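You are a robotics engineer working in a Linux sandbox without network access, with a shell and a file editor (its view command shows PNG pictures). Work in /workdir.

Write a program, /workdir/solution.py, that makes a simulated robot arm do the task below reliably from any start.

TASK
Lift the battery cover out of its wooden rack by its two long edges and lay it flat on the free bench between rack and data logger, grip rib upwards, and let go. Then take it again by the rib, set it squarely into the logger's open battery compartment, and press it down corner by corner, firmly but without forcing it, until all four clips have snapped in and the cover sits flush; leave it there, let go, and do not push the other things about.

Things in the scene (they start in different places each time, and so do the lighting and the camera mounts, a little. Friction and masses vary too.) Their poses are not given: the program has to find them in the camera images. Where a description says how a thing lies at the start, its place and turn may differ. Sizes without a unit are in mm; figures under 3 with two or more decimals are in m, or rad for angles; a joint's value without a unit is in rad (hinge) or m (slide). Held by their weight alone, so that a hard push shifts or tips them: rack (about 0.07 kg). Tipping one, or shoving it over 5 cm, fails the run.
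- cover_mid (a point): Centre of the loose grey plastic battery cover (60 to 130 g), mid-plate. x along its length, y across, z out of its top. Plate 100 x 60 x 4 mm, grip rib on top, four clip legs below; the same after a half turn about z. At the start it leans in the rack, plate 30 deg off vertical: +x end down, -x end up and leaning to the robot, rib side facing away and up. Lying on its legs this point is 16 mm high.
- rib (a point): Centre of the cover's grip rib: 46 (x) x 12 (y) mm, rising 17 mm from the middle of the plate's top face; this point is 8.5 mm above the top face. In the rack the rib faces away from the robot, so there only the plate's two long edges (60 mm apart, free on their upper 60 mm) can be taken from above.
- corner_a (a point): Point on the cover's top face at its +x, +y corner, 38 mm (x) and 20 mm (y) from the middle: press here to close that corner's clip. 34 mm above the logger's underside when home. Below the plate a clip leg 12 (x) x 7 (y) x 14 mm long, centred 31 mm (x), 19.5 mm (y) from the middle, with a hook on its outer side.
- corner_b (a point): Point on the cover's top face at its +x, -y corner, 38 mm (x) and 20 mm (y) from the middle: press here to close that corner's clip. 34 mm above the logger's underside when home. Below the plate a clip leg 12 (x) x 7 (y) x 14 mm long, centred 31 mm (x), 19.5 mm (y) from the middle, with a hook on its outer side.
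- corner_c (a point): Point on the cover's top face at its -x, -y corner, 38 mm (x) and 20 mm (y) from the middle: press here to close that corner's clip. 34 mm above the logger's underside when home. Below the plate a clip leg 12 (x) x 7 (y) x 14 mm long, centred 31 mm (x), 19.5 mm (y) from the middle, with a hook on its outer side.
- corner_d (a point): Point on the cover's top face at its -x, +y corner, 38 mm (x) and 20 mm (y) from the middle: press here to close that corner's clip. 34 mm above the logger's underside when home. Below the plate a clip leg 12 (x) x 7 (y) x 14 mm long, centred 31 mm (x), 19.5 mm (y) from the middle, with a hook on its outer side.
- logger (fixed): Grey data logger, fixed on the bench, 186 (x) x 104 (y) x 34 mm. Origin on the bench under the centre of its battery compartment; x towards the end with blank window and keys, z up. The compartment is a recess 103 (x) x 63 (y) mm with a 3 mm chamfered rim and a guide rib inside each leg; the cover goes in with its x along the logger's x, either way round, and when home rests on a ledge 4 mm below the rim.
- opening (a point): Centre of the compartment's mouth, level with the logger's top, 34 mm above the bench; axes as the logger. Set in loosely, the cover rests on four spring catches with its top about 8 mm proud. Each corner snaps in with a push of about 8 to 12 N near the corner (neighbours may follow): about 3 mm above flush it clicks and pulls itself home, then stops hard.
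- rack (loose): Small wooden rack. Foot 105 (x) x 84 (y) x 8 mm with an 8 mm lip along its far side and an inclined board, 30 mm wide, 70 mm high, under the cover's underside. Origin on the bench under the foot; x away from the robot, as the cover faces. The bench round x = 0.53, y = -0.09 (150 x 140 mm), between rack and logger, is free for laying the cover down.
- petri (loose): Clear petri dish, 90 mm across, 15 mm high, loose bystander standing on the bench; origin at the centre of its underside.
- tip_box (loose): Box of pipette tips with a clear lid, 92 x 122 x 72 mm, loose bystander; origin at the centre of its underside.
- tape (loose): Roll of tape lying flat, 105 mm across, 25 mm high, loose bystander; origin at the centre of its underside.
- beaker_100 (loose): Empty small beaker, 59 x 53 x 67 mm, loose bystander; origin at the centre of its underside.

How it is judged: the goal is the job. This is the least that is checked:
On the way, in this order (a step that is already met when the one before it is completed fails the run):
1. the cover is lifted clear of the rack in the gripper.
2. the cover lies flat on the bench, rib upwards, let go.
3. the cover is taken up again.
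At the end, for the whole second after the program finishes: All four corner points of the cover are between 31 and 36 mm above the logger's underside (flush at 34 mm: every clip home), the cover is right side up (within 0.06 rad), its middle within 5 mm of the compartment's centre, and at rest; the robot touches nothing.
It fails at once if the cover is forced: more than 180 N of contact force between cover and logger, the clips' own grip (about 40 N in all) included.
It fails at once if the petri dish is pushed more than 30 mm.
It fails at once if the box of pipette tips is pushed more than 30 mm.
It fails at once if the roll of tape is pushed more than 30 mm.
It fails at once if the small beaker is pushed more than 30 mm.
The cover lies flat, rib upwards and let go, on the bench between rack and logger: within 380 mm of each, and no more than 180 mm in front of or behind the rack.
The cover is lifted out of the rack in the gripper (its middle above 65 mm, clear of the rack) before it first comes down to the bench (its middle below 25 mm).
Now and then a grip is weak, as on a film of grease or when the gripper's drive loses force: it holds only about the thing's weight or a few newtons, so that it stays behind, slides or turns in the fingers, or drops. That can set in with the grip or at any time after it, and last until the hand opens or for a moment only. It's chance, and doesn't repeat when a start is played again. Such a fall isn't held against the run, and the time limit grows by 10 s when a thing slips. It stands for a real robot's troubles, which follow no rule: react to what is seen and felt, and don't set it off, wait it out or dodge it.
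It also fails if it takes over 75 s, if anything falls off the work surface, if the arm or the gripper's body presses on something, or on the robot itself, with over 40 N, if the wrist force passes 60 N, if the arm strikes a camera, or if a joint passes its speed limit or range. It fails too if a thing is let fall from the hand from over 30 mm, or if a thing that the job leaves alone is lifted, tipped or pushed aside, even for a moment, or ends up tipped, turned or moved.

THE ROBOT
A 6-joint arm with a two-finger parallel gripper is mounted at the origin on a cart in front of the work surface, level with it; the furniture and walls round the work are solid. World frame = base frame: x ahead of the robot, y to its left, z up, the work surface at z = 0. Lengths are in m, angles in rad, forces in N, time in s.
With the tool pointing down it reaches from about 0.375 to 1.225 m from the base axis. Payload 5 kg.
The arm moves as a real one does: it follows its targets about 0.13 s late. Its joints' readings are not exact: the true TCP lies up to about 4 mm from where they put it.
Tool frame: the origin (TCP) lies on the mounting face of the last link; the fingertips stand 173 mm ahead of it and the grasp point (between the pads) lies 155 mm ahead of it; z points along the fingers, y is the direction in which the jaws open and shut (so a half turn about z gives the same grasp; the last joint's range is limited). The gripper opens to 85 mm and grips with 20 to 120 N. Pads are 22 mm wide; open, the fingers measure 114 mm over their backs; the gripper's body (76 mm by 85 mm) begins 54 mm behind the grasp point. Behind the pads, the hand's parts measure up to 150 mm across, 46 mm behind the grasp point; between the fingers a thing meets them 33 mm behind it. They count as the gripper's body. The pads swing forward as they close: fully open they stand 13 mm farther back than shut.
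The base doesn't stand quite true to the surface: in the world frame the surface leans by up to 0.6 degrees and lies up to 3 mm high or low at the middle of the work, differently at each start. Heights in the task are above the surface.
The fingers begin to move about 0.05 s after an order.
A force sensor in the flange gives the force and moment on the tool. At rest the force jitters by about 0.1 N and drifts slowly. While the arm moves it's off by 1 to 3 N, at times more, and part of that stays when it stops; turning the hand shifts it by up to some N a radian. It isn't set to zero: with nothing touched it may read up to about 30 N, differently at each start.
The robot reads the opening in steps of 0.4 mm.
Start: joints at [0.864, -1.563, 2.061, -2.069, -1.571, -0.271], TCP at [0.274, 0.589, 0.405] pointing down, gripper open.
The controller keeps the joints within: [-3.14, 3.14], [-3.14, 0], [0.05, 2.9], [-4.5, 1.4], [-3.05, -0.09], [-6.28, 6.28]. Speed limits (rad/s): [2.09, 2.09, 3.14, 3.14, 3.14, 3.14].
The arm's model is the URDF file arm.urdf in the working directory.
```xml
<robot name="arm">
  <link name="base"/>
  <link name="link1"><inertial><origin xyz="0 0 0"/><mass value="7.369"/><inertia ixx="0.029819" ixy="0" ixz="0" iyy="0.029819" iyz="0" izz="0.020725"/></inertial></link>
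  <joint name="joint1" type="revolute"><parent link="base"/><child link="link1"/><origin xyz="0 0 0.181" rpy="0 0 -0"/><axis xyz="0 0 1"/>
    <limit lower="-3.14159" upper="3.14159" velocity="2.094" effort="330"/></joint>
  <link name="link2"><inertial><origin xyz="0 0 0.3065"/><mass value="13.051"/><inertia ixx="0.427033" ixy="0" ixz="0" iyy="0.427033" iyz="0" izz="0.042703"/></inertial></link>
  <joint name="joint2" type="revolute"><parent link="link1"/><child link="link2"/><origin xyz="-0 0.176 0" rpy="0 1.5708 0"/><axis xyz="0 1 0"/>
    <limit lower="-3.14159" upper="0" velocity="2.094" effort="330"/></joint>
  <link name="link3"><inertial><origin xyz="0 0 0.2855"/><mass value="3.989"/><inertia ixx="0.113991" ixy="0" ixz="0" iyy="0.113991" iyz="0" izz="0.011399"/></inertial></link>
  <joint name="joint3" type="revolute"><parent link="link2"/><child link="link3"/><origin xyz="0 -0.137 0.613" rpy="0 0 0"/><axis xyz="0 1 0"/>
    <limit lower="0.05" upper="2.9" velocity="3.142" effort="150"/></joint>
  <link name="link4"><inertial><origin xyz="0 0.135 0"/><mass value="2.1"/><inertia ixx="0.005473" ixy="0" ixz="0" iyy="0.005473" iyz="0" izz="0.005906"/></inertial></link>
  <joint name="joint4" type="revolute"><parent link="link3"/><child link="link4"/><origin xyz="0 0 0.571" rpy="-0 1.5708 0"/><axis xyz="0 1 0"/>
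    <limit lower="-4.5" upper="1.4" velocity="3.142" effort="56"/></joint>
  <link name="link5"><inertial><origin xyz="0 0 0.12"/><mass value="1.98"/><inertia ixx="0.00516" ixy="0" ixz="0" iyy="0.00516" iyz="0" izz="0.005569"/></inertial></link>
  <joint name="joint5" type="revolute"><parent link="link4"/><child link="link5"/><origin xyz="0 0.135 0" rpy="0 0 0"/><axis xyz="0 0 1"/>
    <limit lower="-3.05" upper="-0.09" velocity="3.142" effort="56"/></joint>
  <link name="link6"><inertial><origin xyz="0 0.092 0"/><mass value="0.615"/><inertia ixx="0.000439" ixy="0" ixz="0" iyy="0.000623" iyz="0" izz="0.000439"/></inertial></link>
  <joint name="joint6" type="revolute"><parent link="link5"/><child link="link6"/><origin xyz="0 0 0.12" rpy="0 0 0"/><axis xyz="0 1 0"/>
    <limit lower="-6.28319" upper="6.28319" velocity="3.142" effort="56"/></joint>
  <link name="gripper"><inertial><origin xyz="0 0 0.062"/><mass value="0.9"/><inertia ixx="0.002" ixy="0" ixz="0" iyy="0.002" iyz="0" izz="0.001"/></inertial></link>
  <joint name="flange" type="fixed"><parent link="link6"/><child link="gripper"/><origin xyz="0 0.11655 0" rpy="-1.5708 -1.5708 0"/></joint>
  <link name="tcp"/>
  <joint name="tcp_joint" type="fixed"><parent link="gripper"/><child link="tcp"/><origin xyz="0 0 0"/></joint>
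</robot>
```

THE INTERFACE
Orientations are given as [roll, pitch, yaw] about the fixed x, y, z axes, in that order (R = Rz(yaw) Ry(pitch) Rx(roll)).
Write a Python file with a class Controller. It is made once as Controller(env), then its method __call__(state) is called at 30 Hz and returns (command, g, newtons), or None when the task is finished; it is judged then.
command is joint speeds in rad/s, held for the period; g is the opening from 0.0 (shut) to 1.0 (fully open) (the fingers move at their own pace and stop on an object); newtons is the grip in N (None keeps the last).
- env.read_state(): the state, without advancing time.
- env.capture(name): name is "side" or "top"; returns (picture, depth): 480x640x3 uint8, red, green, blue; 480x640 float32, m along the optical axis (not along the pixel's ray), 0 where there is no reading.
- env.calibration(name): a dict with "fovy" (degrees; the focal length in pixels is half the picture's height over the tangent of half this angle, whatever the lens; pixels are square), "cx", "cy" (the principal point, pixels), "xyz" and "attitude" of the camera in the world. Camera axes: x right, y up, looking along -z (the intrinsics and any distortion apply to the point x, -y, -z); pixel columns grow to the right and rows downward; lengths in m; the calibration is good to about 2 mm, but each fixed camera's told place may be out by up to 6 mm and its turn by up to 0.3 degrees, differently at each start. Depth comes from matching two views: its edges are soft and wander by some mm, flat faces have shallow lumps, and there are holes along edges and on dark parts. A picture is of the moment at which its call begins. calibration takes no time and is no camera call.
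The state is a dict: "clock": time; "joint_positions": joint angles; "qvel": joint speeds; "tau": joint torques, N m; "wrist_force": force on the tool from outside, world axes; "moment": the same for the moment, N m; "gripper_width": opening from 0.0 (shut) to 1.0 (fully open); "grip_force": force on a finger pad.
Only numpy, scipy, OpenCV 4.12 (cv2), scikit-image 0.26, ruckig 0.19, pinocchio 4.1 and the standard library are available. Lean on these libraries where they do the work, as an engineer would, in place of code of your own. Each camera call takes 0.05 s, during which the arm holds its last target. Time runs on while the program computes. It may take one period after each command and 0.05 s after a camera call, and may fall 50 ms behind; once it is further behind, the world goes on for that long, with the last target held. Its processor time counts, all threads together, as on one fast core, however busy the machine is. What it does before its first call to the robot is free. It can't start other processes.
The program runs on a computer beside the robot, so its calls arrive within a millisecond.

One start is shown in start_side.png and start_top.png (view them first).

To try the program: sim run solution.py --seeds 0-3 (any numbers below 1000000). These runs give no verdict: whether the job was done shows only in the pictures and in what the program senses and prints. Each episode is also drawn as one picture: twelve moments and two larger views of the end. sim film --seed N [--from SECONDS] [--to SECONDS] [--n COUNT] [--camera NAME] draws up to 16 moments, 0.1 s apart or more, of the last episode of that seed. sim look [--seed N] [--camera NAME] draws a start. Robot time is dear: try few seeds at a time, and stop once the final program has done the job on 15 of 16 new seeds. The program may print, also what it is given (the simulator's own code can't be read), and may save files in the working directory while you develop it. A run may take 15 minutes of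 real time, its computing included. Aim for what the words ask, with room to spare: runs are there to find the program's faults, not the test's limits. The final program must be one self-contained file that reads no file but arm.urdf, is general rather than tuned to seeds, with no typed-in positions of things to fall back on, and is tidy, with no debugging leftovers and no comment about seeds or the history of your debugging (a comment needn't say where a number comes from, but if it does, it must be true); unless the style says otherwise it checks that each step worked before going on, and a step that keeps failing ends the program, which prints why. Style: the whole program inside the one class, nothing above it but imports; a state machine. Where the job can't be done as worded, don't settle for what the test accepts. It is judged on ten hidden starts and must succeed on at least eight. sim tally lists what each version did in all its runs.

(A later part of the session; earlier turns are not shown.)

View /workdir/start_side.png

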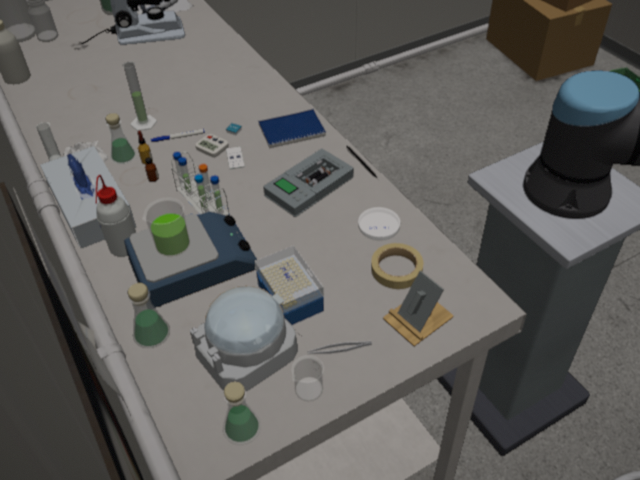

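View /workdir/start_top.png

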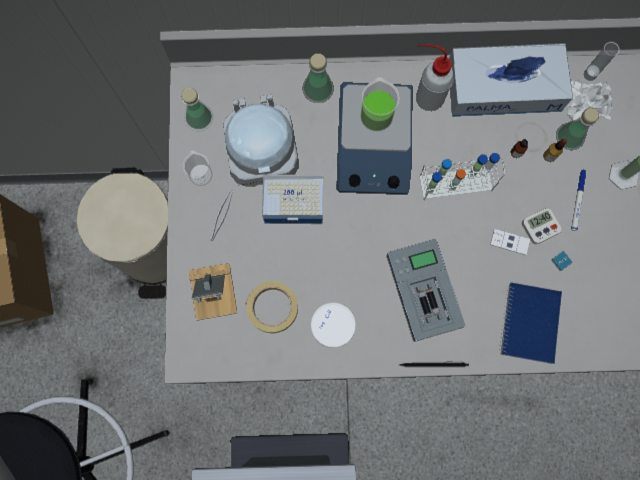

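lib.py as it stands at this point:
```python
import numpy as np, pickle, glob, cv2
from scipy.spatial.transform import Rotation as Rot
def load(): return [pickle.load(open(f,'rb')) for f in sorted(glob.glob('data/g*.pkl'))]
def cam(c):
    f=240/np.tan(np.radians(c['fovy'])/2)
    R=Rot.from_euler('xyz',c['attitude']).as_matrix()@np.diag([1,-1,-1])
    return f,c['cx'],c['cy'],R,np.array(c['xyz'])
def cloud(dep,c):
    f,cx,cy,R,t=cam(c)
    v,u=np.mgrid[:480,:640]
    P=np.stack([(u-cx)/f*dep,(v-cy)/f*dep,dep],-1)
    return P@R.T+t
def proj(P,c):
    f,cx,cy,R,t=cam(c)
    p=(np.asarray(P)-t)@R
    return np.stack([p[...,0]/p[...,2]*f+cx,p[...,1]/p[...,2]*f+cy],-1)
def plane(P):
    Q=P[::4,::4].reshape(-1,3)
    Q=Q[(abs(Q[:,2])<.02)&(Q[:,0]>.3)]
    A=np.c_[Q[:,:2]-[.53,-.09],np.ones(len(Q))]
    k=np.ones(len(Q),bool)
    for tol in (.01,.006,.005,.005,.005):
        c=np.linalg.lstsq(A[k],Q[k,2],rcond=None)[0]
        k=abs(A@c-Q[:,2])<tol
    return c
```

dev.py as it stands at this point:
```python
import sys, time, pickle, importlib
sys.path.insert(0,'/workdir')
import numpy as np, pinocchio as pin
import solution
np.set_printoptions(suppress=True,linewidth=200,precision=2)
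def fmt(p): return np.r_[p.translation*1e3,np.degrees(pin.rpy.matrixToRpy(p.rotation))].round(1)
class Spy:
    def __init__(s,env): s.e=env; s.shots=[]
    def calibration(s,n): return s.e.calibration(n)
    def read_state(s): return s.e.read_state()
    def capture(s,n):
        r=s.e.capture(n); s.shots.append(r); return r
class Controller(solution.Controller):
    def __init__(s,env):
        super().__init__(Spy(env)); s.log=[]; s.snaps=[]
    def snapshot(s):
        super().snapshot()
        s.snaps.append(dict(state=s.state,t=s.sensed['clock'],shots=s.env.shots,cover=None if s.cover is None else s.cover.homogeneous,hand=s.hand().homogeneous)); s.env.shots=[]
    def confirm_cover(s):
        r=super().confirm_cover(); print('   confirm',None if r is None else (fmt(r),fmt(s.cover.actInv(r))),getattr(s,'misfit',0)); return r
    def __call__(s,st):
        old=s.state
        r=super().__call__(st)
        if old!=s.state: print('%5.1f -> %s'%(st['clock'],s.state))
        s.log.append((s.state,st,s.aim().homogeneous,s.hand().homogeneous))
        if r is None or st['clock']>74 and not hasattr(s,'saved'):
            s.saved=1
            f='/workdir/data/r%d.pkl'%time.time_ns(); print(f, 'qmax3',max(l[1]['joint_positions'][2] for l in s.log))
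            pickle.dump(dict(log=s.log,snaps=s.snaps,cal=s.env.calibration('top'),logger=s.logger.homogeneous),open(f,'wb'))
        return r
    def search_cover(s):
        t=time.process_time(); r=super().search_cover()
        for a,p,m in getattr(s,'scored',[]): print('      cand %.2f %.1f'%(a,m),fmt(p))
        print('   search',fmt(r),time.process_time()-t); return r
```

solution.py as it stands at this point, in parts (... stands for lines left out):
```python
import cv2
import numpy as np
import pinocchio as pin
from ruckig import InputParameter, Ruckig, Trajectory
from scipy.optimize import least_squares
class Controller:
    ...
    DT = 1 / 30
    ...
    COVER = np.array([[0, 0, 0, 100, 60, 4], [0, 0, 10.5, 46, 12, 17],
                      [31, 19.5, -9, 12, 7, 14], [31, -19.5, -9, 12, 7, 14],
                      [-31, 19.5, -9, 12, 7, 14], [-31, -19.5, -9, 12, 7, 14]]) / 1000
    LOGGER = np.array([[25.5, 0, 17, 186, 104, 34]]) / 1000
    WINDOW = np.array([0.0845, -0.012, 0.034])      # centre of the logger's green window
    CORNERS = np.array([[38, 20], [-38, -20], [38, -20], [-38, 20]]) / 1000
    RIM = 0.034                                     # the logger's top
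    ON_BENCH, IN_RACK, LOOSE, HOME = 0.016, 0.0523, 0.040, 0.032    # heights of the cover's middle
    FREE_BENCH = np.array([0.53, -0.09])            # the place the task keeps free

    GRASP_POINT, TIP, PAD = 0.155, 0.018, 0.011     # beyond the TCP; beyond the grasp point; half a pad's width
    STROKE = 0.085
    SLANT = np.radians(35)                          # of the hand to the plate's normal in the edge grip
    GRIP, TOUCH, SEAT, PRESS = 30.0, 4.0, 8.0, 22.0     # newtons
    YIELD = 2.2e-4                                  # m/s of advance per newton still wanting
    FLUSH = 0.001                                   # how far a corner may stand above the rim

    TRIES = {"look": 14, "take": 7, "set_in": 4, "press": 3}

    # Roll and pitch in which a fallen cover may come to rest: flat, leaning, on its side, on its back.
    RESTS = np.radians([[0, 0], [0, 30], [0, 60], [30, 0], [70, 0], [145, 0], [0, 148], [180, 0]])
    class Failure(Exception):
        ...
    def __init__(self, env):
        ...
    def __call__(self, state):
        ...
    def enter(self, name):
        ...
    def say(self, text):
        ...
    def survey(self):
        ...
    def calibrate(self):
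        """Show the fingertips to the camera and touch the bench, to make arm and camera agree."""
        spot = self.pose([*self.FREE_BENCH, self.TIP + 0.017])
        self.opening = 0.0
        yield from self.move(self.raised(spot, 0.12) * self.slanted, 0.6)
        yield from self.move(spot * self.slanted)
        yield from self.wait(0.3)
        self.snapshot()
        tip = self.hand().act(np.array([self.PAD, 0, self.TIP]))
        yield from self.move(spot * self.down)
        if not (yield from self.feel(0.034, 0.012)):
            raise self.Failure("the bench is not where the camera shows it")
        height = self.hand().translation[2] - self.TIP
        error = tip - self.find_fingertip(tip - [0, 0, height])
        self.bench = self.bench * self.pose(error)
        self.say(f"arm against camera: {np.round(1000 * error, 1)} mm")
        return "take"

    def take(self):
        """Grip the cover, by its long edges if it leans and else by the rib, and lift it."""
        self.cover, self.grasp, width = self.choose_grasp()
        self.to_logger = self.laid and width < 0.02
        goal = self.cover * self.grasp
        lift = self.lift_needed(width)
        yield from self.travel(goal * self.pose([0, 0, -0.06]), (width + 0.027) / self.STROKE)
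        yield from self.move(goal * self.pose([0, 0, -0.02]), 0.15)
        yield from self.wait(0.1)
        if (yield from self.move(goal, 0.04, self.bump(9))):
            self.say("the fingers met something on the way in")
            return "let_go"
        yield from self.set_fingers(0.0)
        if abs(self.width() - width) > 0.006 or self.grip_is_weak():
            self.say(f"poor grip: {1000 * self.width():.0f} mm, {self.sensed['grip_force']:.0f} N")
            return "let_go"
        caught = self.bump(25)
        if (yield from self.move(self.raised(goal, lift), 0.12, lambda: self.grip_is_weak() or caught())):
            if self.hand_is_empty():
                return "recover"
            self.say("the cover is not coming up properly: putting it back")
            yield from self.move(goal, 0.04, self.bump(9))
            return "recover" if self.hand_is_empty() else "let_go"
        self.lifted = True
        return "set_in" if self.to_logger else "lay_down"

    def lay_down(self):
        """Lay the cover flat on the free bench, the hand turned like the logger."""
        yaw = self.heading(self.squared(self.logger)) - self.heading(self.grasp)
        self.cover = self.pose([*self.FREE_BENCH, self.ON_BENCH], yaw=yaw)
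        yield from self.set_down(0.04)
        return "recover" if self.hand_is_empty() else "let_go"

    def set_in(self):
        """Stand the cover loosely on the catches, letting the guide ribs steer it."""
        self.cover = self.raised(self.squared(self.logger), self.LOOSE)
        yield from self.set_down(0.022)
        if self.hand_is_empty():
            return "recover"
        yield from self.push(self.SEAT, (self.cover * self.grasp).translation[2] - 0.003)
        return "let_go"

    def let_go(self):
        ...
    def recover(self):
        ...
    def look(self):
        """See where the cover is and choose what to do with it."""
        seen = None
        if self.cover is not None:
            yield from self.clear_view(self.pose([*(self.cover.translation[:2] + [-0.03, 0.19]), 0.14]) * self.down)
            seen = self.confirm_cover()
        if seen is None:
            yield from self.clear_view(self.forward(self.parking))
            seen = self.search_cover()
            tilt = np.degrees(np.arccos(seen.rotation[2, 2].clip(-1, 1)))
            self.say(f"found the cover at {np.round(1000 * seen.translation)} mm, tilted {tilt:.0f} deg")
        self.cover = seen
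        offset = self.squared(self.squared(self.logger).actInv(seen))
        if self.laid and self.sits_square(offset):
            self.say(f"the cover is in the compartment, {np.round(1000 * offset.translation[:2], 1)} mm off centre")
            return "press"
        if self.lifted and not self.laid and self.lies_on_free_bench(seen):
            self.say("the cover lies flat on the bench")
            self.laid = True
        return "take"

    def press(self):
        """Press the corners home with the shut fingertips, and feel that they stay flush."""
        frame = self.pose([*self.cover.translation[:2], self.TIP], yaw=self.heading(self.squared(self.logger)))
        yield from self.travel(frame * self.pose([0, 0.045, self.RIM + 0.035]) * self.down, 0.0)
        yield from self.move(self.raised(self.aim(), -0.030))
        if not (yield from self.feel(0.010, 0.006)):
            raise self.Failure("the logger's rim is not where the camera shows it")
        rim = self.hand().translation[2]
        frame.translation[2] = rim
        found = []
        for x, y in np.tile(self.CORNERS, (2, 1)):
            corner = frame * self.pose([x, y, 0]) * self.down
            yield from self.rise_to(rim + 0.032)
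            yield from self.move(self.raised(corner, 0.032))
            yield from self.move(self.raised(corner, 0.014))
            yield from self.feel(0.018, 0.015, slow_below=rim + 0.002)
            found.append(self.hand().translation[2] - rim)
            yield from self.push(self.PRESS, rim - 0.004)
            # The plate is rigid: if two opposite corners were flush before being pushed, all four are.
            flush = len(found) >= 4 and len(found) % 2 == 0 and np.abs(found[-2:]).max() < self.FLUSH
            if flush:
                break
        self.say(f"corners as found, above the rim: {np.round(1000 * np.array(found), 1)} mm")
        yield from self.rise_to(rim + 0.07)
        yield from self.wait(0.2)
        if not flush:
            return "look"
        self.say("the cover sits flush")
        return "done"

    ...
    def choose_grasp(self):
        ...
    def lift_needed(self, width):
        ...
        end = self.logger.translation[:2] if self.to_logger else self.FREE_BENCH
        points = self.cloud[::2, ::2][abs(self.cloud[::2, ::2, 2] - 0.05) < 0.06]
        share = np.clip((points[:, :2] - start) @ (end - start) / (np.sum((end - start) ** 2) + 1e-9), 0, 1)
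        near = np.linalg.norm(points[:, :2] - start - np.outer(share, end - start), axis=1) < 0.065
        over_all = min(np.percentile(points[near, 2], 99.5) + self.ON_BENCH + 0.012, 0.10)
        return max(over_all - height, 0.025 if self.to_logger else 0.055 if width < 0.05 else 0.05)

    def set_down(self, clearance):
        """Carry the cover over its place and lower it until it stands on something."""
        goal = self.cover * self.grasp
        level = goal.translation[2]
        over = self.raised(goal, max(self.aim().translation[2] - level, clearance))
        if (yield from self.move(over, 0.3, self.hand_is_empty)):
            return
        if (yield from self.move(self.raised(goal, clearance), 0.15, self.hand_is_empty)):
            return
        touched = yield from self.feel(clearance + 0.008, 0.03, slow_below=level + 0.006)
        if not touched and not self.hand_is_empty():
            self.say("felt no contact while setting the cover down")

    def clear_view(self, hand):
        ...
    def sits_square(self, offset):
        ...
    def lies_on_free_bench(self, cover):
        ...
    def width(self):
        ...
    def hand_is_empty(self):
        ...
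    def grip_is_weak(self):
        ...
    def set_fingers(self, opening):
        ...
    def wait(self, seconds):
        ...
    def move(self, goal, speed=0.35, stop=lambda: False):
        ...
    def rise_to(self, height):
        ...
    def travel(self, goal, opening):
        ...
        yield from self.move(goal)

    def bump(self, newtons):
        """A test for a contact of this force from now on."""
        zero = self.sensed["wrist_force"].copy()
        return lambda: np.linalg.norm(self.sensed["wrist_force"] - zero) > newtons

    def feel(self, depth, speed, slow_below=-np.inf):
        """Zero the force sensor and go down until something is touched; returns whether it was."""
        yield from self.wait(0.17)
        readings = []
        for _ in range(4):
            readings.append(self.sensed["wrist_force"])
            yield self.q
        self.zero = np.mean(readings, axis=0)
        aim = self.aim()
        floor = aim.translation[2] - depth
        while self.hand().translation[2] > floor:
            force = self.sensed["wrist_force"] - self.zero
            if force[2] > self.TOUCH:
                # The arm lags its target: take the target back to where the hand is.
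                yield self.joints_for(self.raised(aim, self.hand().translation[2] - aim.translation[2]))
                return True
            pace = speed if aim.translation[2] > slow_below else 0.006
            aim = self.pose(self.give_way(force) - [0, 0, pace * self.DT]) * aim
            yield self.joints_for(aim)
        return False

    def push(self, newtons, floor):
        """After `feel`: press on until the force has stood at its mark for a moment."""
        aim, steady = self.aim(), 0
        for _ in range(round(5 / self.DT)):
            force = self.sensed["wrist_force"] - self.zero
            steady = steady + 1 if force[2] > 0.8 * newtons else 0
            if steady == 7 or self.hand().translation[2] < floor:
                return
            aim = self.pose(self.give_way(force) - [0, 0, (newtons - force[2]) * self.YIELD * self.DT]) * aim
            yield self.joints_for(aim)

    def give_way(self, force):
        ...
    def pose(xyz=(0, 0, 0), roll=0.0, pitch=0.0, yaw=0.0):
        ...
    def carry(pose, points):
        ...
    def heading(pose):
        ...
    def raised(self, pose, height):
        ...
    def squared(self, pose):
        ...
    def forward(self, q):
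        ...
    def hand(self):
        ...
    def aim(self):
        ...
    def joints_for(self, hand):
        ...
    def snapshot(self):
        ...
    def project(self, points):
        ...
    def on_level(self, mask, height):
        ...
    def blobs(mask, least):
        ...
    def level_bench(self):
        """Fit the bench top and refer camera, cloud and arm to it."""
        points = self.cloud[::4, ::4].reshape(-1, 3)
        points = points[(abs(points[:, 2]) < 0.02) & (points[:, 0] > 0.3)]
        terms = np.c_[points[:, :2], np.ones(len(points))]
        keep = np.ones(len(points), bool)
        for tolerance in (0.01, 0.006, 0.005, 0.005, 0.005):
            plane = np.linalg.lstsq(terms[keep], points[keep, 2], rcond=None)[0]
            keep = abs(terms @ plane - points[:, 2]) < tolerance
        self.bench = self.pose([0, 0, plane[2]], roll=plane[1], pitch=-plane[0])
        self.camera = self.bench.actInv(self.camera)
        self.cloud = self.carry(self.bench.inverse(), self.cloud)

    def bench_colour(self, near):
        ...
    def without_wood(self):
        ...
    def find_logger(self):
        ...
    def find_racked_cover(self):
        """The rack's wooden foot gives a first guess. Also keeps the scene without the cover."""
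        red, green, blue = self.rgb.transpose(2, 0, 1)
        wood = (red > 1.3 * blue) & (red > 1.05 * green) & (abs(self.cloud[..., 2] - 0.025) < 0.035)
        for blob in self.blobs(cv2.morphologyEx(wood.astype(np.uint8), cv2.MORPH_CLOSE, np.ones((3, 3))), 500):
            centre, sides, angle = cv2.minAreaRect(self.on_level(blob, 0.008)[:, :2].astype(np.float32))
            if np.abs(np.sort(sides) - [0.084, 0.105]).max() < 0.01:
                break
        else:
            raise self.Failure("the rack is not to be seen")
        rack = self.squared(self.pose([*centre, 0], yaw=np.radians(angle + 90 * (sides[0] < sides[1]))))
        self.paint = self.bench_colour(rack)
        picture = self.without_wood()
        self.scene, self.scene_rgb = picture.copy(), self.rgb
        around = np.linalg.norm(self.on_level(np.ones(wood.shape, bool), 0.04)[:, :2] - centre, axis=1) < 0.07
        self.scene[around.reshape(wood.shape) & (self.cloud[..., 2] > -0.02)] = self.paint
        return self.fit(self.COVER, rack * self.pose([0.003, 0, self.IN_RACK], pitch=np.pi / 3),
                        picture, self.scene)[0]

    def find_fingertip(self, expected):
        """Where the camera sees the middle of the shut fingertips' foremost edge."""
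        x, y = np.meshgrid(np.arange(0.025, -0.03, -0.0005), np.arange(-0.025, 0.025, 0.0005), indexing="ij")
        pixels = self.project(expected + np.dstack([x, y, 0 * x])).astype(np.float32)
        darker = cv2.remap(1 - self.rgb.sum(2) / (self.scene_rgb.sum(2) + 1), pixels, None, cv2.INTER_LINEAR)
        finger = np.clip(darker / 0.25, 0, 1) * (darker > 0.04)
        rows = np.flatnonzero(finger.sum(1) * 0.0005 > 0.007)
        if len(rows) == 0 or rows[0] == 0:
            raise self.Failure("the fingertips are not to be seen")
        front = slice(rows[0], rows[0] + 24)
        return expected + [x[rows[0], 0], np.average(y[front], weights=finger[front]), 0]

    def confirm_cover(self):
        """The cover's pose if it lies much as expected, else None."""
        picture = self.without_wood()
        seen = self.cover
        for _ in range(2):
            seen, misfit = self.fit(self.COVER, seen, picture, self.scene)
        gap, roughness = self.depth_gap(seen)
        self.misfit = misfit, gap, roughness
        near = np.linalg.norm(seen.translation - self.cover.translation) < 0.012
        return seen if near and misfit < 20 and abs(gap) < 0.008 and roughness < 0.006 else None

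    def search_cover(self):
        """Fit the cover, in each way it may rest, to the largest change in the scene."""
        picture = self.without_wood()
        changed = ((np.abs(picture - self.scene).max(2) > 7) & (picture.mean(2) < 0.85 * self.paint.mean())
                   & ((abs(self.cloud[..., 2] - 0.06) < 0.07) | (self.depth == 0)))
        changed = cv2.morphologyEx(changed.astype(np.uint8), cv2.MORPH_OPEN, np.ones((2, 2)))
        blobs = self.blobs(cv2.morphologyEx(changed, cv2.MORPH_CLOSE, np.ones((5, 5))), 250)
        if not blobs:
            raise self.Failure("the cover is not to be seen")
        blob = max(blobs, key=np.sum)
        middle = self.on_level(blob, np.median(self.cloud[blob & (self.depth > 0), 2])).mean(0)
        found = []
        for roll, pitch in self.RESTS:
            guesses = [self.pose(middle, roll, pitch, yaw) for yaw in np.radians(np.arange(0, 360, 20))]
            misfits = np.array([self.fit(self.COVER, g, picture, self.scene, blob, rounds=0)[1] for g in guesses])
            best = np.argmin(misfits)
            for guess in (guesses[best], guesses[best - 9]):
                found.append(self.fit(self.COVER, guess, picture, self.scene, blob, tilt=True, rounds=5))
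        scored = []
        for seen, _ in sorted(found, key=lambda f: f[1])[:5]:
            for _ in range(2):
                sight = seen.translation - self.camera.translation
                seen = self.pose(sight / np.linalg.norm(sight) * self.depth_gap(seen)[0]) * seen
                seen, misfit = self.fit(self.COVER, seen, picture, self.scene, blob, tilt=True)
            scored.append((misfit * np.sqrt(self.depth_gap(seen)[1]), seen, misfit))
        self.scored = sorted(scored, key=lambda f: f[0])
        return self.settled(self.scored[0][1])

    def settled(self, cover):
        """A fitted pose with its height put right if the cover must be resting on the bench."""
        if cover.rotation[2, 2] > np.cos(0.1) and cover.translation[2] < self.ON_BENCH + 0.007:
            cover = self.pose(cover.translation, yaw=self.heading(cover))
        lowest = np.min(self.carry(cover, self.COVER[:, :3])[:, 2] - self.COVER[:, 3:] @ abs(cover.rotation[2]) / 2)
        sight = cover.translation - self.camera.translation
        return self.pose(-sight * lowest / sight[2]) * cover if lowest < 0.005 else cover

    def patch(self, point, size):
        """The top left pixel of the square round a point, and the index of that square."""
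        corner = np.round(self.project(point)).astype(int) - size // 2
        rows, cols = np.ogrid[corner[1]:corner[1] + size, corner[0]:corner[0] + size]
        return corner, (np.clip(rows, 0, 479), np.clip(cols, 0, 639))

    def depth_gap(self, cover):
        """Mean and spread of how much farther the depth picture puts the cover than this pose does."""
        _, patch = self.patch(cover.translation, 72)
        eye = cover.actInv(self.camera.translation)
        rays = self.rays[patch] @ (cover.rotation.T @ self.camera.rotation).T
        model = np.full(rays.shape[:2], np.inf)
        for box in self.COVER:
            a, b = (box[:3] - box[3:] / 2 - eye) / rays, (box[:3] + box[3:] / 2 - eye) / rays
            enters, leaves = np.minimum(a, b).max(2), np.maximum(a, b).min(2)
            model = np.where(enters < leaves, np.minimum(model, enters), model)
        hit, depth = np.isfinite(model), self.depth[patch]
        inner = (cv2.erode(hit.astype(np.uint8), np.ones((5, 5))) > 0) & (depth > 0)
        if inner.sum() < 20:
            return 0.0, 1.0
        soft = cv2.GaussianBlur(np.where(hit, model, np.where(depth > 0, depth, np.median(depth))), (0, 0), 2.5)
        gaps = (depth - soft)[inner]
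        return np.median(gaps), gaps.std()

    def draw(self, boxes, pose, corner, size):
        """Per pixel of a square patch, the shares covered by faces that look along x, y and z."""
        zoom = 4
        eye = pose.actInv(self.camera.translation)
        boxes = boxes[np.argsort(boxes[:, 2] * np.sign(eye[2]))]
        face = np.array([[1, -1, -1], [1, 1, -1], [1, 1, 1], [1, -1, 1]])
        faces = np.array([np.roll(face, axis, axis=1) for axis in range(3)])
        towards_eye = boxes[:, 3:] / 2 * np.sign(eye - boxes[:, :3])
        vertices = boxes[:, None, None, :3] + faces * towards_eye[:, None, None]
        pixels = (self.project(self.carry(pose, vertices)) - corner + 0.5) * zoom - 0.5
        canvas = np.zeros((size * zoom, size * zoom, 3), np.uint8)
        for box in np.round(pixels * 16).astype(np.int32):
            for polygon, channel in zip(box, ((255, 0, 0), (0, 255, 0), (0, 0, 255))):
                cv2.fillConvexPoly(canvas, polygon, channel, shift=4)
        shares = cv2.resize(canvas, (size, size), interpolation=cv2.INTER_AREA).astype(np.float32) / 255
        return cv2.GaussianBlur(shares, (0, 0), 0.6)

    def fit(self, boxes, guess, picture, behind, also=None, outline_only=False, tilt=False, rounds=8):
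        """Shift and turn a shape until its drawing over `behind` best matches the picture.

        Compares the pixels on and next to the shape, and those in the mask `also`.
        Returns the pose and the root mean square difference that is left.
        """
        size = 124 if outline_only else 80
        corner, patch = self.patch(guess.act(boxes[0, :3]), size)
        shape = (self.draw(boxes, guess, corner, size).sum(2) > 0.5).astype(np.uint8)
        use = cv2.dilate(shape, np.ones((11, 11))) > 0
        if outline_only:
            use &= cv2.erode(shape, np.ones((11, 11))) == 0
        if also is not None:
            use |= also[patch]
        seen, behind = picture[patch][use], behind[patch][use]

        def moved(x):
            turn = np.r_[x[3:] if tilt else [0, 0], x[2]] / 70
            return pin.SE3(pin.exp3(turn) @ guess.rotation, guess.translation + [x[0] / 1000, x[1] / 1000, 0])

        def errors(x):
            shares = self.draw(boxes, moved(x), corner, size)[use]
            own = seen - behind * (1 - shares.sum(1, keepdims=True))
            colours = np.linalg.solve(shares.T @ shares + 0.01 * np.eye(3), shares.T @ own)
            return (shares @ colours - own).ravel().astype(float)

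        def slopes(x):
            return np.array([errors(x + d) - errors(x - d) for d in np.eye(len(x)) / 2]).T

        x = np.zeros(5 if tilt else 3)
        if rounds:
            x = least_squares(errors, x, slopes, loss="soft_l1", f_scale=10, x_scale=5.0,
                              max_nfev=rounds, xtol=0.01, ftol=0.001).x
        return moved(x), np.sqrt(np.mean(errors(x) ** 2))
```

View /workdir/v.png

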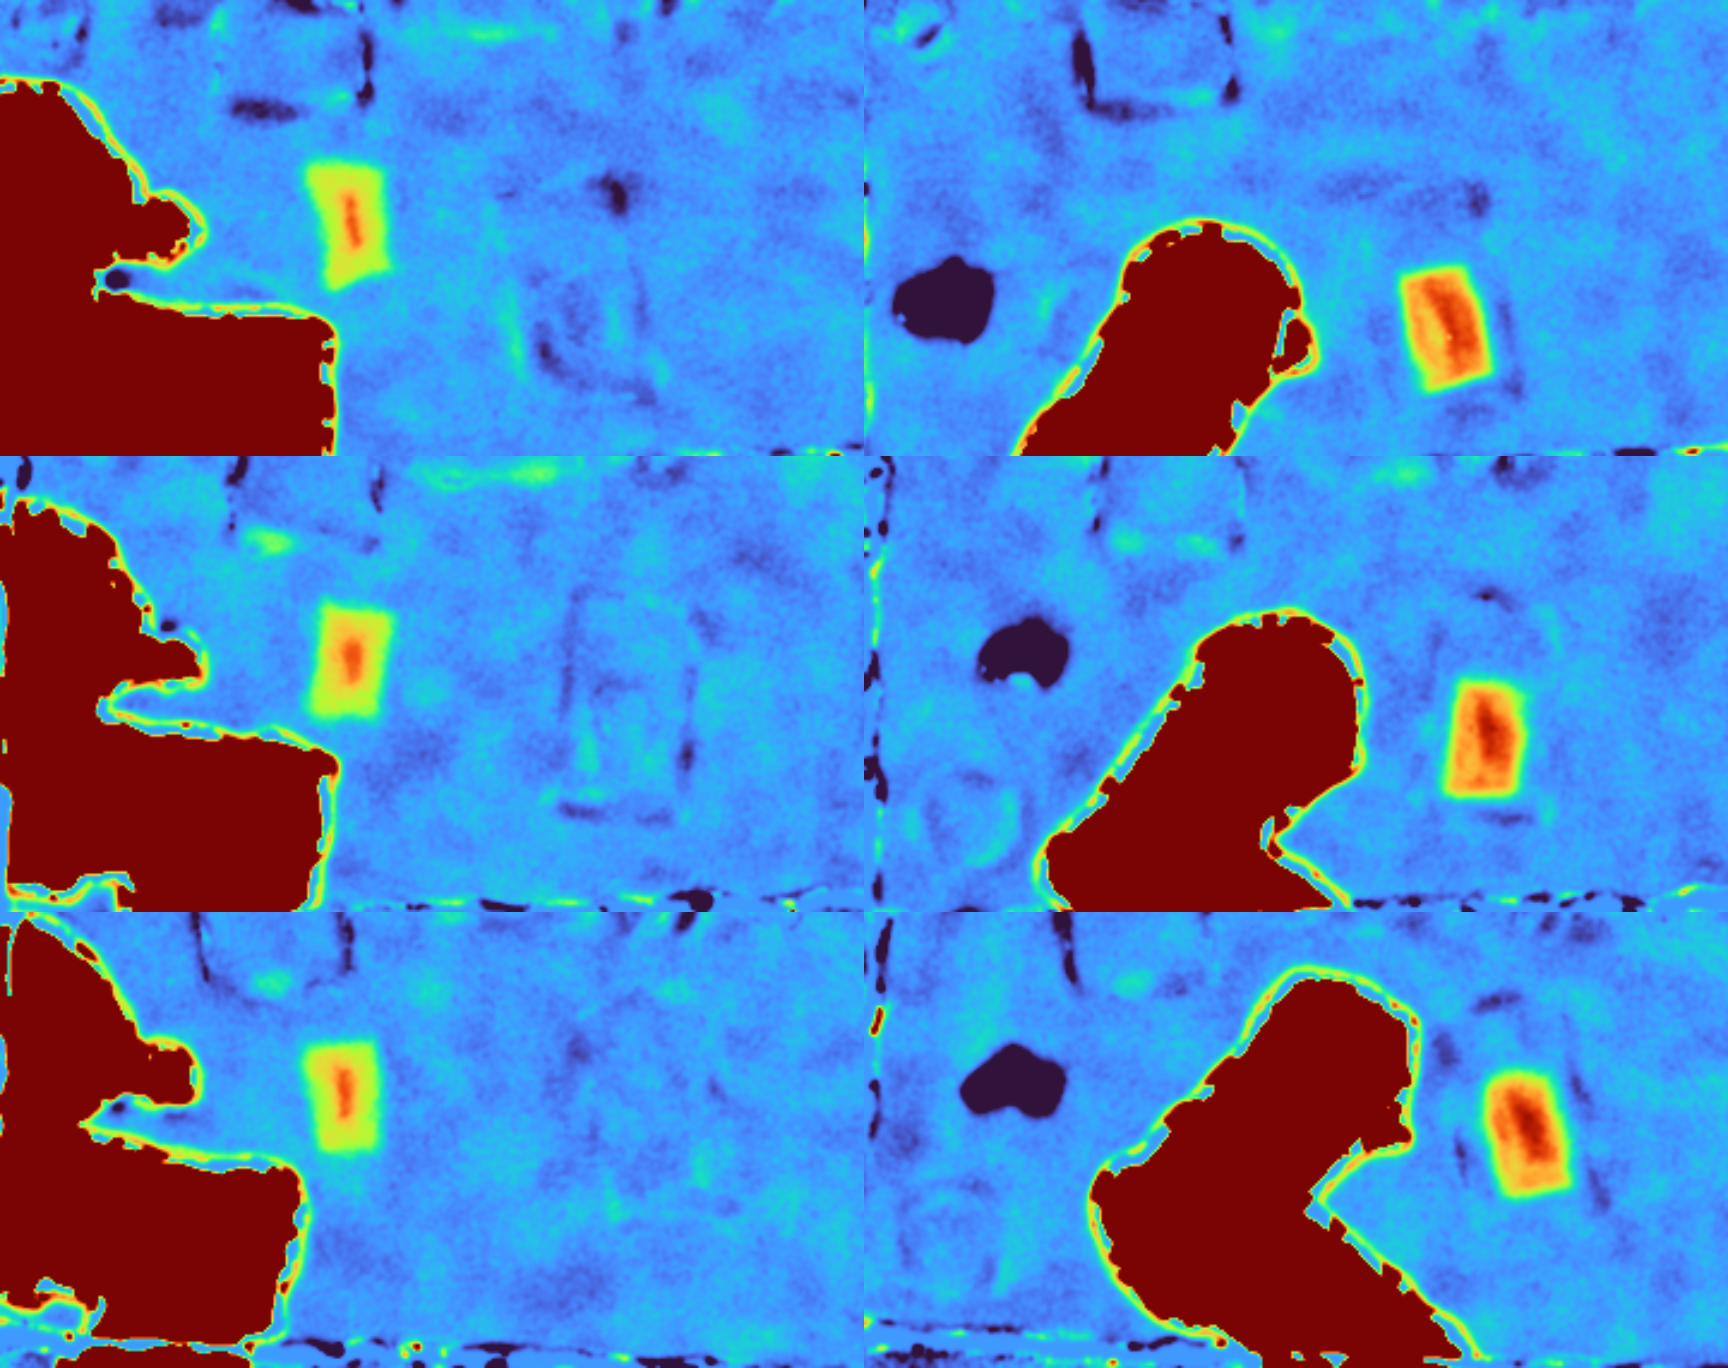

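```bash
cd /workdir; cat > ed.py <<'E'
s=open('solution.py').read()
def between(a,b,new):
    global s
    i=s.index(a); j=s.index(b,i) if b else len(s)
    s=s[:i]+new+s[j:]
def rep(a,b):
    global s
    assert s.count(a)==1,a
    s=s.replace(a,b)
def save(): open('solution.py','w').write(s)
E
cat > edit2.py <<'E'
from ed import *
between('        spot = self.pose([*self.FREE_BENCH, self.TIP','    def take(self)','''        spot = self.pose([*self.FREE_BENCH, self.SLANTED_REACH]) * self.slanted
        self.opening = 0.0
        yield from self.move(self.raised(spot, 0.13), 0.6)
        yield from self.move(self.raised(spot, 0.010))
        if not (yield from self.feel(0.022, 0.009)):
            raise self.Failure("felt no bench")
        height = self.hand().translation[2] - self.SLANTED_REACH
        yield from self.move(self.raised(self.aim(), 0.003))
        yield from self.wait(0.2)
        self.snapshot()
        mark = self.hand().act(self.FINGER_MARK)
        error = mark - self.find_fingers(mark - [0, 0, height])
        self.bench = self.bench * self.pose(error)
        self.say(f"arm against camera: {np.round(1000 * error, 1)} mm")
        return "take"

''')
rep('''    GRASP_POINT, TIP, PAD = 0.155, 0.018, 0.011     # beyond the TCP; beyond the grasp point; half a pad's width
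''','''    GRASP_POINT, TIP = 0.155, 0.018                 # beyond the TCP; beyond the grasp point
''')
rep('''    GRIP, TOUCH''','''    SLANTED_REACH = 0.018                           # of the shut fingers below the grasp point, at that slant
    FINGER_MARK = np.array([0.011, 0, 0.018])       # where the black of the shut fingers is seen to begin
    GRIP, TOUCH''')
rep("self.set_down(0.04)","self.set_down(0.04, 0.009)")
rep("self.set_down(0.022)","self.set_down(0.022, 0.014)")
rep("def set_down(self, clearance):","def set_down(self, clearance, careful):")
rep('''until it stands on something."""
        goal''','''until it stands on something.

        It feels its way from `clearance` above the place, slowly over the last `careful`.
        """
        goal''')
rep("self.feel(clearance + 0.008, 0.03, slow_below=level + 0.006)","self.feel(clearance + 0.008, 0.025, level + careful, 0.009)")
rep('''-0.030))
        if not (yield from self.feel(0.010, 0.006)):''','''-0.031))
        if not (yield from self.feel(0.009, 0.004)):''')
rep('''0.014))
            yield from self.feel(0.018, 0.015, slow_below=rim + 0.002)''','''0.012))
            yield from self.feel(0.016, 0.009, rim + 0.0012, 0.004)''')
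rep("def feel(self, depth, speed, slow_below=-np.inf):","def feel(self, depth, speed, slow_below=-np.inf, slow_speed=None):")
rep("else 0.006\n","else slow_speed\n")
between('        aim, steady = self.aim(), 0','            aim = self.pose(self.give_way(force) - [0, 0, (newtons','''        aim, level, firm = self.aim(), np.inf, 0
        for _ in range(round(5 / self.DT)):
            force, height = self.sensed["wrist_force"] - self.zero, self.hand().translation[2]
            if height < level - 0.0004:
                level, firm = height, 0
            firm += force[2] > 0.8 * newtons
            if firm == 6 or height < floor:
                return
''')
rep("press on until the force has stood at its mark for a moment","press on until the force is at its mark and the hand sinks no more")
rep("[-0.03, 0.19]","[-0.05, 0.19]")
rep('''        self.bench = self.pose([0, 0, plane[2]], roll=plane[1], pitch=-plane[0])
        self.camera = self.bench.actInv(self.camera)
        self.cloud = self.carry(self.bench.inverse(), self.cloud)
''','''        seen = self.pose([0, 0, plane[2]], roll=plane[1], pitch=-plane[0])
        self.camera = seen.actInv(self.camera)
        self.cloud = self.carry(seen.inverse(), self.cloud)
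        # For the arm, the bench's nominal height of zero is a better first guess than the camera's.
        self.bench = self.raised(seen, -plane @ [*self.FREE_BENCH, 1])
''')
between('        picture = self.without_wood()\n        self.scene, self.scene_rgb','    def draw','''        picture = self.without_wood()
        cover = rack * self.pose([0.003, 0, self.IN_RACK], pitch=np.pi / 3)
        cover, _ = self.fit(self.COVER, cover, picture, np.broadcast_to(self.paint, picture.shape))
        hidden = cv2.dilate(self.silhouette(cover).astype(np.uint8), np.ones((13, 13))) > 0
        self.scene, self.scene_depth = picture, self.depth.copy()
        self.scene[hidden] = self.paint
        self.scene_depth[hidden] = self.carry(self.camera.inverse(), self.on_level(hidden, 0.008))[:, 2]
        return cover

    def find_fingers(self, expected):
        """Where the camera sees the finger mark, on the level of the point expected."""
        step = 0.0005
        x, y = np.meshgrid(np.arange(0.03, -0.035, -step), np.arange(-0.035, 0.035, step), indexing="ij")
        pixels = self.project(expected + np.dstack([x, y, 0 * x])).astype(np.float32)
        brightness = cv2.remap(self.rgb.sum(2) / (self.scene.sum(2) + 1), pixels, None, cv2.INTER_LINEAR)
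        black = np.clip((0.7 - brightness) / 0.2, 0, 1)
        rows = np.flatnonzero(black.sum(1) * step > 0.012)
        if len(rows) == 0 or rows[0] == 0:
            raise self.Failure("the fingers are not to be seen")
        front = slice(rows[0], rows[0] + 16)
        return expected + [x[rows[0], 0], np.average(y[front], weights=black[front]), 0]

    def newcomer(self):
        """Mask of the largest low thing that was not in the scene at first, or None."""
        both = (self.depth > 0) & (self.scene_depth > 0)
        rise = cv2.GaussianBlur(np.where(both, self.scene_depth - self.depth, 0), (0, 0), 1)
        tall = (self.cloud[..., 2] > 0.13) & (self.depth > 0)
        low = (cv2.dilate(tall.astype(np.uint8), np.ones((19, 19))) == 0) & (self.cloud[..., 2] > 0)
        mask = cv2.morphologyEx(((rise > 0.009) & low).astype(np.uint8), cv2.MORPH_CLOSE, np.ones((3, 3)))
        return max(self.blobs(cv2.morphologyEx(mask, cv2.MORPH_OPEN, np.ones((5, 5))), 250), key=np.sum, default=None)

    def confirm_cover(self):
        """The cover's pose if it lies much as expected, else None."""
        blob, picture = self.newcomer(), self.without_wood()
        if blob is None or self.overlap(self.cover, blob) < 0.3:
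            return None
        shifts = [self.cover * self.pose([x, y, 0]) for x in np.arange(-0.018, 0.02, 0.003) for y in (-0.003, 0, 0.003)]
        seen = min(shifts, key=lambda guess: self.fit(self.COVER, guess, picture, self.scene, blob, rounds=0)[1])
        for _ in range(2):
            seen, misfit = self.fit(self.COVER, seen, picture, self.scene)
        gaps = self.depth_gaps(seen, self.patch(seen.translation, 80)[1])
        self.misfit = misfit, self.overlap(seen, blob), np.sqrt(np.mean(gaps ** 2)) * 1e3
        return seen if misfit < 20 and self.overlap(seen, blob) > 0.7 else None

    def search_cover(self):
        """Fit the cover, in each way it may rest, to what is new in the scene."""
        blob, picture = self.newcomer(), self.without_wood()
        if blob is None:
            raise self.Failure("the cover is not to be seen")
        middle = self.cloud[blob & (self.depth > 0)].mean(0)

        def fitted(guess, rounds):
            return self.fit(self.COVER, guess, picture, self.scene, blob, in_space=True, rounds=rounds)

        found = []
        for roll, pitch in self.RESTS:
            turns = [fitted(self.pose(middle, roll, pitch, yaw), 0) for yaw in np.radians(np.arange(0, 360, 20))]
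            best = np.argmin([misfit for _, misfit in turns])
            found += [fitted(turns[best][0], 4), fitted(turns[best - 9][0], 4)]
        found = [fitted(seen, 12) for seen, _ in sorted(found, key=lambda f: f[1])[:4]]
        self.scored = sorted(found, key=lambda f: f[1])
        return self.settled(min(found, key=lambda f: f[1])[0])

    def settled(self, cover):
        """A fitted pose, put right if the cover must be resting on the bench."""
        if cover.rotation[2, 2] > np.cos(0.1) and cover.translation[2] < self.ON_BENCH + 0.007:
            cover = self.pose(cover.translation, yaw=self.heading(cover))
        lowest = np.min(self.carry(cover, self.COVER[:, :3])[:, 2] - self.COVER[:, 3:] @ abs(cover.rotation[2]) / 2)
        sight = cover.translation - self.camera.translation
        return self.pose(-sight * lowest / sight[2]) * cover if lowest < 0.005 else cover

    def patch(self, point, size):
        """The top left pixel of the square round a point, and the index of that square."""
        corner = np.round(self.project(point)).astype(int) - size // 2
        rows, cols = np.ogrid[corner[1]:corner[1] + size, corner[0]:corner[0] + size]
        return corner, (np.clip(rows, 0, 479), np.clip(cols, 0, 639))

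    def silhouette(self, cover):
        corner, patch = self.patch(cover.translation, 80)
        mask = np.zeros(self.depth.shape, bool)
        mask[patch] = self.draw(self.COVER, cover, corner, 80).sum(2) > 0.5
        return mask

    def overlap(self, cover, blob):
        shape = self.silhouette(cover)
        return np.sum(shape & blob) / np.sum(shape | blob)

    def depth_gaps(self, cover, patch):
        """Measured less expected depth with the cover in this pose, at every second pixel of a patch."""
        patch = patch[0][::2], patch[1][:, ::2]
        depth, behind = self.depth[patch], self.scene_depth[patch]
        eye = cover.actInv(self.camera.translation)
        rays = self.rays[patch] @ (cover.rotation.T @ self.camera.rotation).T
        rays = rays.transpose(2, 0, 1)[:, None]
        centres, halves = (self.COVER[:, :3] - eye).T[..., None, None], self.COVER[:, 3:].T[..., None, None] / 2
        enters = (centres / rays - halves / abs(rays)).max(0)
        leaves = (centres / rays + halves / abs(rays)).min(0)
        known = (depth > 0) & (behind > 0)
        behind = np.where(behind > 0, behind, np.median(behind))
        model = np.minimum(np.where(enters < leaves, enters, np.inf).min(0), behind)
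        return (depth - behind - cv2.GaussianBlur(model - behind, (0, 0), 1.2)) * known

''')
between('    def draw',None,'''    def draw(self, boxes, pose, corner, size):
        """Per pixel of a square patch, the shares covered by x, y and z faces and by the z faces' bevels."""
        zoom = 4
        eye = pose.actInv(self.camera.translation)
        boxes = boxes[np.argsort(boxes[:, 2] * np.sign(eye[2]))]
        face = np.array([[1, -1, -1], [1, 1, -1], [1, 1, 1], [1, -1, 1]])
        faces = np.array([np.roll(face, axis, axis=1) for axis in range(3)])
        towards_eye = boxes[:, 3:] / 2 * np.sign(eye - boxes[:, :3])
        vertices = boxes[:, None, None, :3] + faces * towards_eye[:, None, None]
        pixels = (self.project(self.carry(pose, vertices)) - corner + 0.5) * zoom - 0.5
        canvas = np.zeros((size * zoom, size * zoom, 4), np.uint8)
        channels = (255 * np.eye(4)).tolist()
        for box in np.round(pixels * 16).astype(np.int32):
            for polygon, channel in zip(box, channels):
                cv2.fillConvexPoly(canvas, polygon, channel, shift=4)
            cv2.polylines(canvas, [box[2]], True, channels[3], shift=4)
        shares = cv2.resize(canvas, (size, size), interpolation=cv2.INTER_AREA).astype(np.float32) / 255
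        return cv2.GaussianBlur(shares, (0, 0), 0.6)

    def fit(self, boxes, guess, picture, behind, also=None, outline_only=False, in_space=False, rounds=8):
        """Shift and turn a shape until its drawing over `behind` best matches the picture.

        Compares the pixels on and next to the shape, and those in the mask `also`.
        The shape keeps its height and tilt unless `in_space`, which brings in the depth too.
        Returns the pose and the root mean square difference that is left.
        """
        size = 124 if outline_only else 80
        corner, patch = self.patch(guess.act(boxes[0, :3]), size)
        shape = (self.draw(boxes, guess, corner, size).sum(2) > 0.5).astype(np.uint8)
        if also is not None:
            shape |= also[patch]
        use = cv2.dilate(shape, np.ones((11, 11))) > 0
        if outline_only:
            use &= cv2.erode(shape, np.ones((11, 11))) == 0
        seen, behind = picture[patch][use], behind[patch][use]

        def moved(step):
            x, y, yaw, z, roll, pitch = np.r_[step, 0, 0, 0][:6]    # each about 1 mm at the shape's edge
            return pin.SE3(pin.exp3(np.array([roll, pitch, yaw]) / 50) @ guess.rotation,
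                           guess.translation + np.array([x, y, z]) / 1000)

        def errors(step):
            pose = moved(step)
            shares = self.draw(boxes, pose, corner, size)[use]
            own = seen - behind * (1 - shares.sum(1, keepdims=True))
            colours = np.linalg.solve(shares.T @ shares + 0.01 * np.eye(4), shares.T @ own)
            left = (shares @ colours - own).ravel().astype(float)
            return np.r_[left, 5000 * self.depth_gaps(pose, patch)[use[::2, ::2]]] if in_space else left

        def slopes(step):
            return np.array([errors(step + d) - errors(step - d) for d in np.eye(len(step)) / 2]).T

        step = np.zeros(6 if in_space else 3)
        if rounds:
            step = least_squares(errors, step, slopes, loss="soft_l1", f_scale=10, x_scale=5.0,
                                 max_nfev=rounds, xtol=0.01, ftol=0.001).x
        return moved(step), np.sqrt(np.mean(errors(step) ** 2))
''')
save()
E
python3 edit2.py
sed -i "s/for a,p,m in getattr(s,'scored',\[\]): print('      cand %.2f %.1f'%(a,m),fmt(p))/for p,m in getattr(s,'scored',[]): print('      cand %.2f'%m,fmt(p))/" dev.py
cat > off.py <<'E'
from lib import *
import sys,time, pinocchio as pin, solution
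from dev import fmt
class Env:
    def __init__(s,d): s.d=d
    def calibration(s,n): return s.d['cal']
    def capture(s,n): return s.q.pop(0)
def replay(f):
    d=pickle.load(open(f,'rb')); e=Env(d); c=solution.Controller(e)
    for s in d['snaps']:
        e.q=list(s['shots']); c.snapshot()
        if s['state']=='survey':
            c.level_bench(); c.logger=c.find_logger(); c.cover=c.find_racked_cover()
        yield c,s,d
if __name__=='__main__':
  for f in sys.argv[1:]:
    print(f)
    for c,s,d in replay(f):
        if s['state']=='survey': print('  L',fmt(c.logger),fmt(pin.SE3(d['logger']).actInv(c.logger)),'C',fmt(c.cover))
        elif s['state']=='calibrate':
            H=pin.SE3(s['hand']); m=H.act(np.array([.011,0,.018]))
            x, y = np.meshgrid(np.arange(0.025, -0.03, -0.0005), np.arange(-0.025, 0.025, 0.0005), indexing="ij")
            px=c.project(m+np.dstack([x,y,0*x])).astype(np.float32)
            dk=cv2.remap(1-c.rgb.sum(2)/(c.scene.sum(2)+1),px,None,cv2.INTER_LINEAR)
            fg=np.clip(dk/.25,0,1)*(dk>.04); r=np.flatnonzero(fg.sum(1)*.0005>.007)[0]
            print('  fingers',(c.find_fingers(m)-m)*1e3,'pad',x[r,0]*1e3,np.average(y[r:r+24],weights=fg[r:r+24])*1e3)
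        else:
            if s['cover'] is not None:
                c.cover=pin.SE3(s['cover']); t=time.process_time(); c.misfit=None; r=c.confirm_cover()
                print('  confirm',r is not None and fmt(c.cover.actInv(r)),np.array(c.misfit),'%.2f'%(time.process_time()-t))
            t=time.process_time(); r=c.search_cover(); print('  search',fmt(r),np.array([m for _,m in c.scored]),[round(p.rotation[2,2],2).item() for p,_ in c.scored],'%.2f'%(time.process_time()-t))
E
OMP_NUM_THREADS=1 python3 off.py data/r*.pkl
```

```text
data/r1799214816745515253.pkl
  L [ 450.4 -345.7    0.     0.    -0.     1.2] [ 0.6 -0.3  0.   0.  -0.   0. ] C [478.1 137.   52.3  -0.   60.   13. ]
  fingers [-13.5    6.43   0.  ] pad -8.000000000000028 6.418633375568913
  confirm [-0.4  0.1  0.   0.   0.  -0.4] [12.7   0.84 57.25] 0.08
  search [ 528.4  -89.9   20.1 -179.3    2.5    1.1] [12.49 16.02 16.02 17.82] [-1.0, 1.0, 1.0, 1.0] 2.40
  confirm [-0.5  1.   0.   0.  -0.   0.1] [15.74  0.81 36.7 ] 0.13
  search [ 449.2 -344.6   39.4    0.3    3.1    0.8] [16.69 20.82 29.46 30.45] [1.0, -0.98, -0.99, -1.0] 3.19
  confirm [-0.1  0.2  0.   0.  -0.   0.2] [14.11  0.7  40.1 ] 0.13
  search [ 448.4 -346.2   32.9   10.    -6.   169. ] [15.92 15.92 18.72 24.84] [0.98, 0.98, -0.99, -0.98] 3.23
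data/r1799214942288489998.pkl
  L [ 535.7 -339.3    0.     0.     0.    -8.1] [ 0.3 -0.4  0.   0.   0.  -0. ] C [559.2  64.3  52.3   0.   60.   -6.6]
  fingers [-3.5   0.98  0.  ] pad 1.4999999999999805 1.0521976710956762
  confirm [-1.   0.2  0.   0.   0.  -0.8] [15.    0.85 52.09] 0.09
  search [528.8 -89.8  16.    0.    0.   -8.9] [19.76 19.76 20.92 24.07] [1.0, 1.0, -1.0, -1.0] 2.36
data/r1799215193979425311.pkl
  L [ 431.2 -273.9    0.     0.    -0.     5.8] [ 0.5 -0.3  0.   0.   0.  -0. ] C [479.7 131.9  52.3   0.   60.   -7.4]
  fingers [-14.     3.08   0.  ] pad -8.500000000000028 3.0465163806674633
  confirm [ 0.8 -0.4  0.   0.   0.  -0.6] [8.8  0.85 3.85] 0.09
  search [ 530.9  -90.4   16.     0.     0.  -175. ] [ 9.64  9.76  9.76 11.45] [1.0, 1.0, 1.0, -1.0] 2.29
  confirm [-1.3  0.5  0.   0.  -0.   0.1] [5.02 0.89 3.08] 0.08
  search [ 429.4 -273.4   39.     0.1   -0.9    6. ] [6.37 6.45 6.48 6.48] [1.0, 1.0, 1.0, 1.0] 2.26
data/r1799215196682850045.pkl
  L [ 457.1 -316.3    0.     0.     0.    -9.4] [ 0.4 -0.4  0.   0.  -0.   0. ] C [538.2  69.9  52.3   0.   60.   -5.8]
  fingers [-9.   -0.51  0.  ] pad -3.0000000000000235 -1.0135440465196452
  confirm [ 0.2  0.3  0.   0.   0.  -0.4] [ 8.43  0.86 39.09] 0.08
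  search [530.5 -88.7  16.    0.    0.   -7.4] [10.23 10.23 11.35 11.83] [1.0, 1.0, 0.97, 0.99] 2.32
  confirm [-1.6  0.6  0.   0.  -0.   0. ] [6.41 0.85 3.34] 0.08
  search [ 455.3 -315.    39.2    0.7    1.6   -9.5] [ 7.79  7.79  7.8  14.1 ] [1.0, 1.0, 1.0, -1.0] 2.20
data/r1799215198566132262.pkl
  L [ 509.9 -362.1   -0.     0.    -0.    12.2] [ 0.5 -0.4  0.   0.   0.  -0. ] C [528.1  72.1  52.3   0.   60.   -2.7]
  fingers [-10.    -1.43   0.  ] pad -4.000000000000024 -1.2318847030917515
  confirm [ 1.  -0.8  0.   0.  -0.   0.1] [ 7.84  0.88 50.02] 0.09
  search [530.9 -90.5  16.    0.   -0.   12. ] [ 8.78 10.   10.28 10.28] [1.0, 1.0, 1.0, 1.0] 2.27
  confirm [ 0.3  0.7  0.   0.  -0.   0.2] [6.5  0.88 3.24] 0.08
  search [ 509.3 -361.    40.2    0.2   -0.6 -167.8] [7.59 7.59 7.59 7.67] [1.0, 1.0, 1.0, 1.0] 1.98
```

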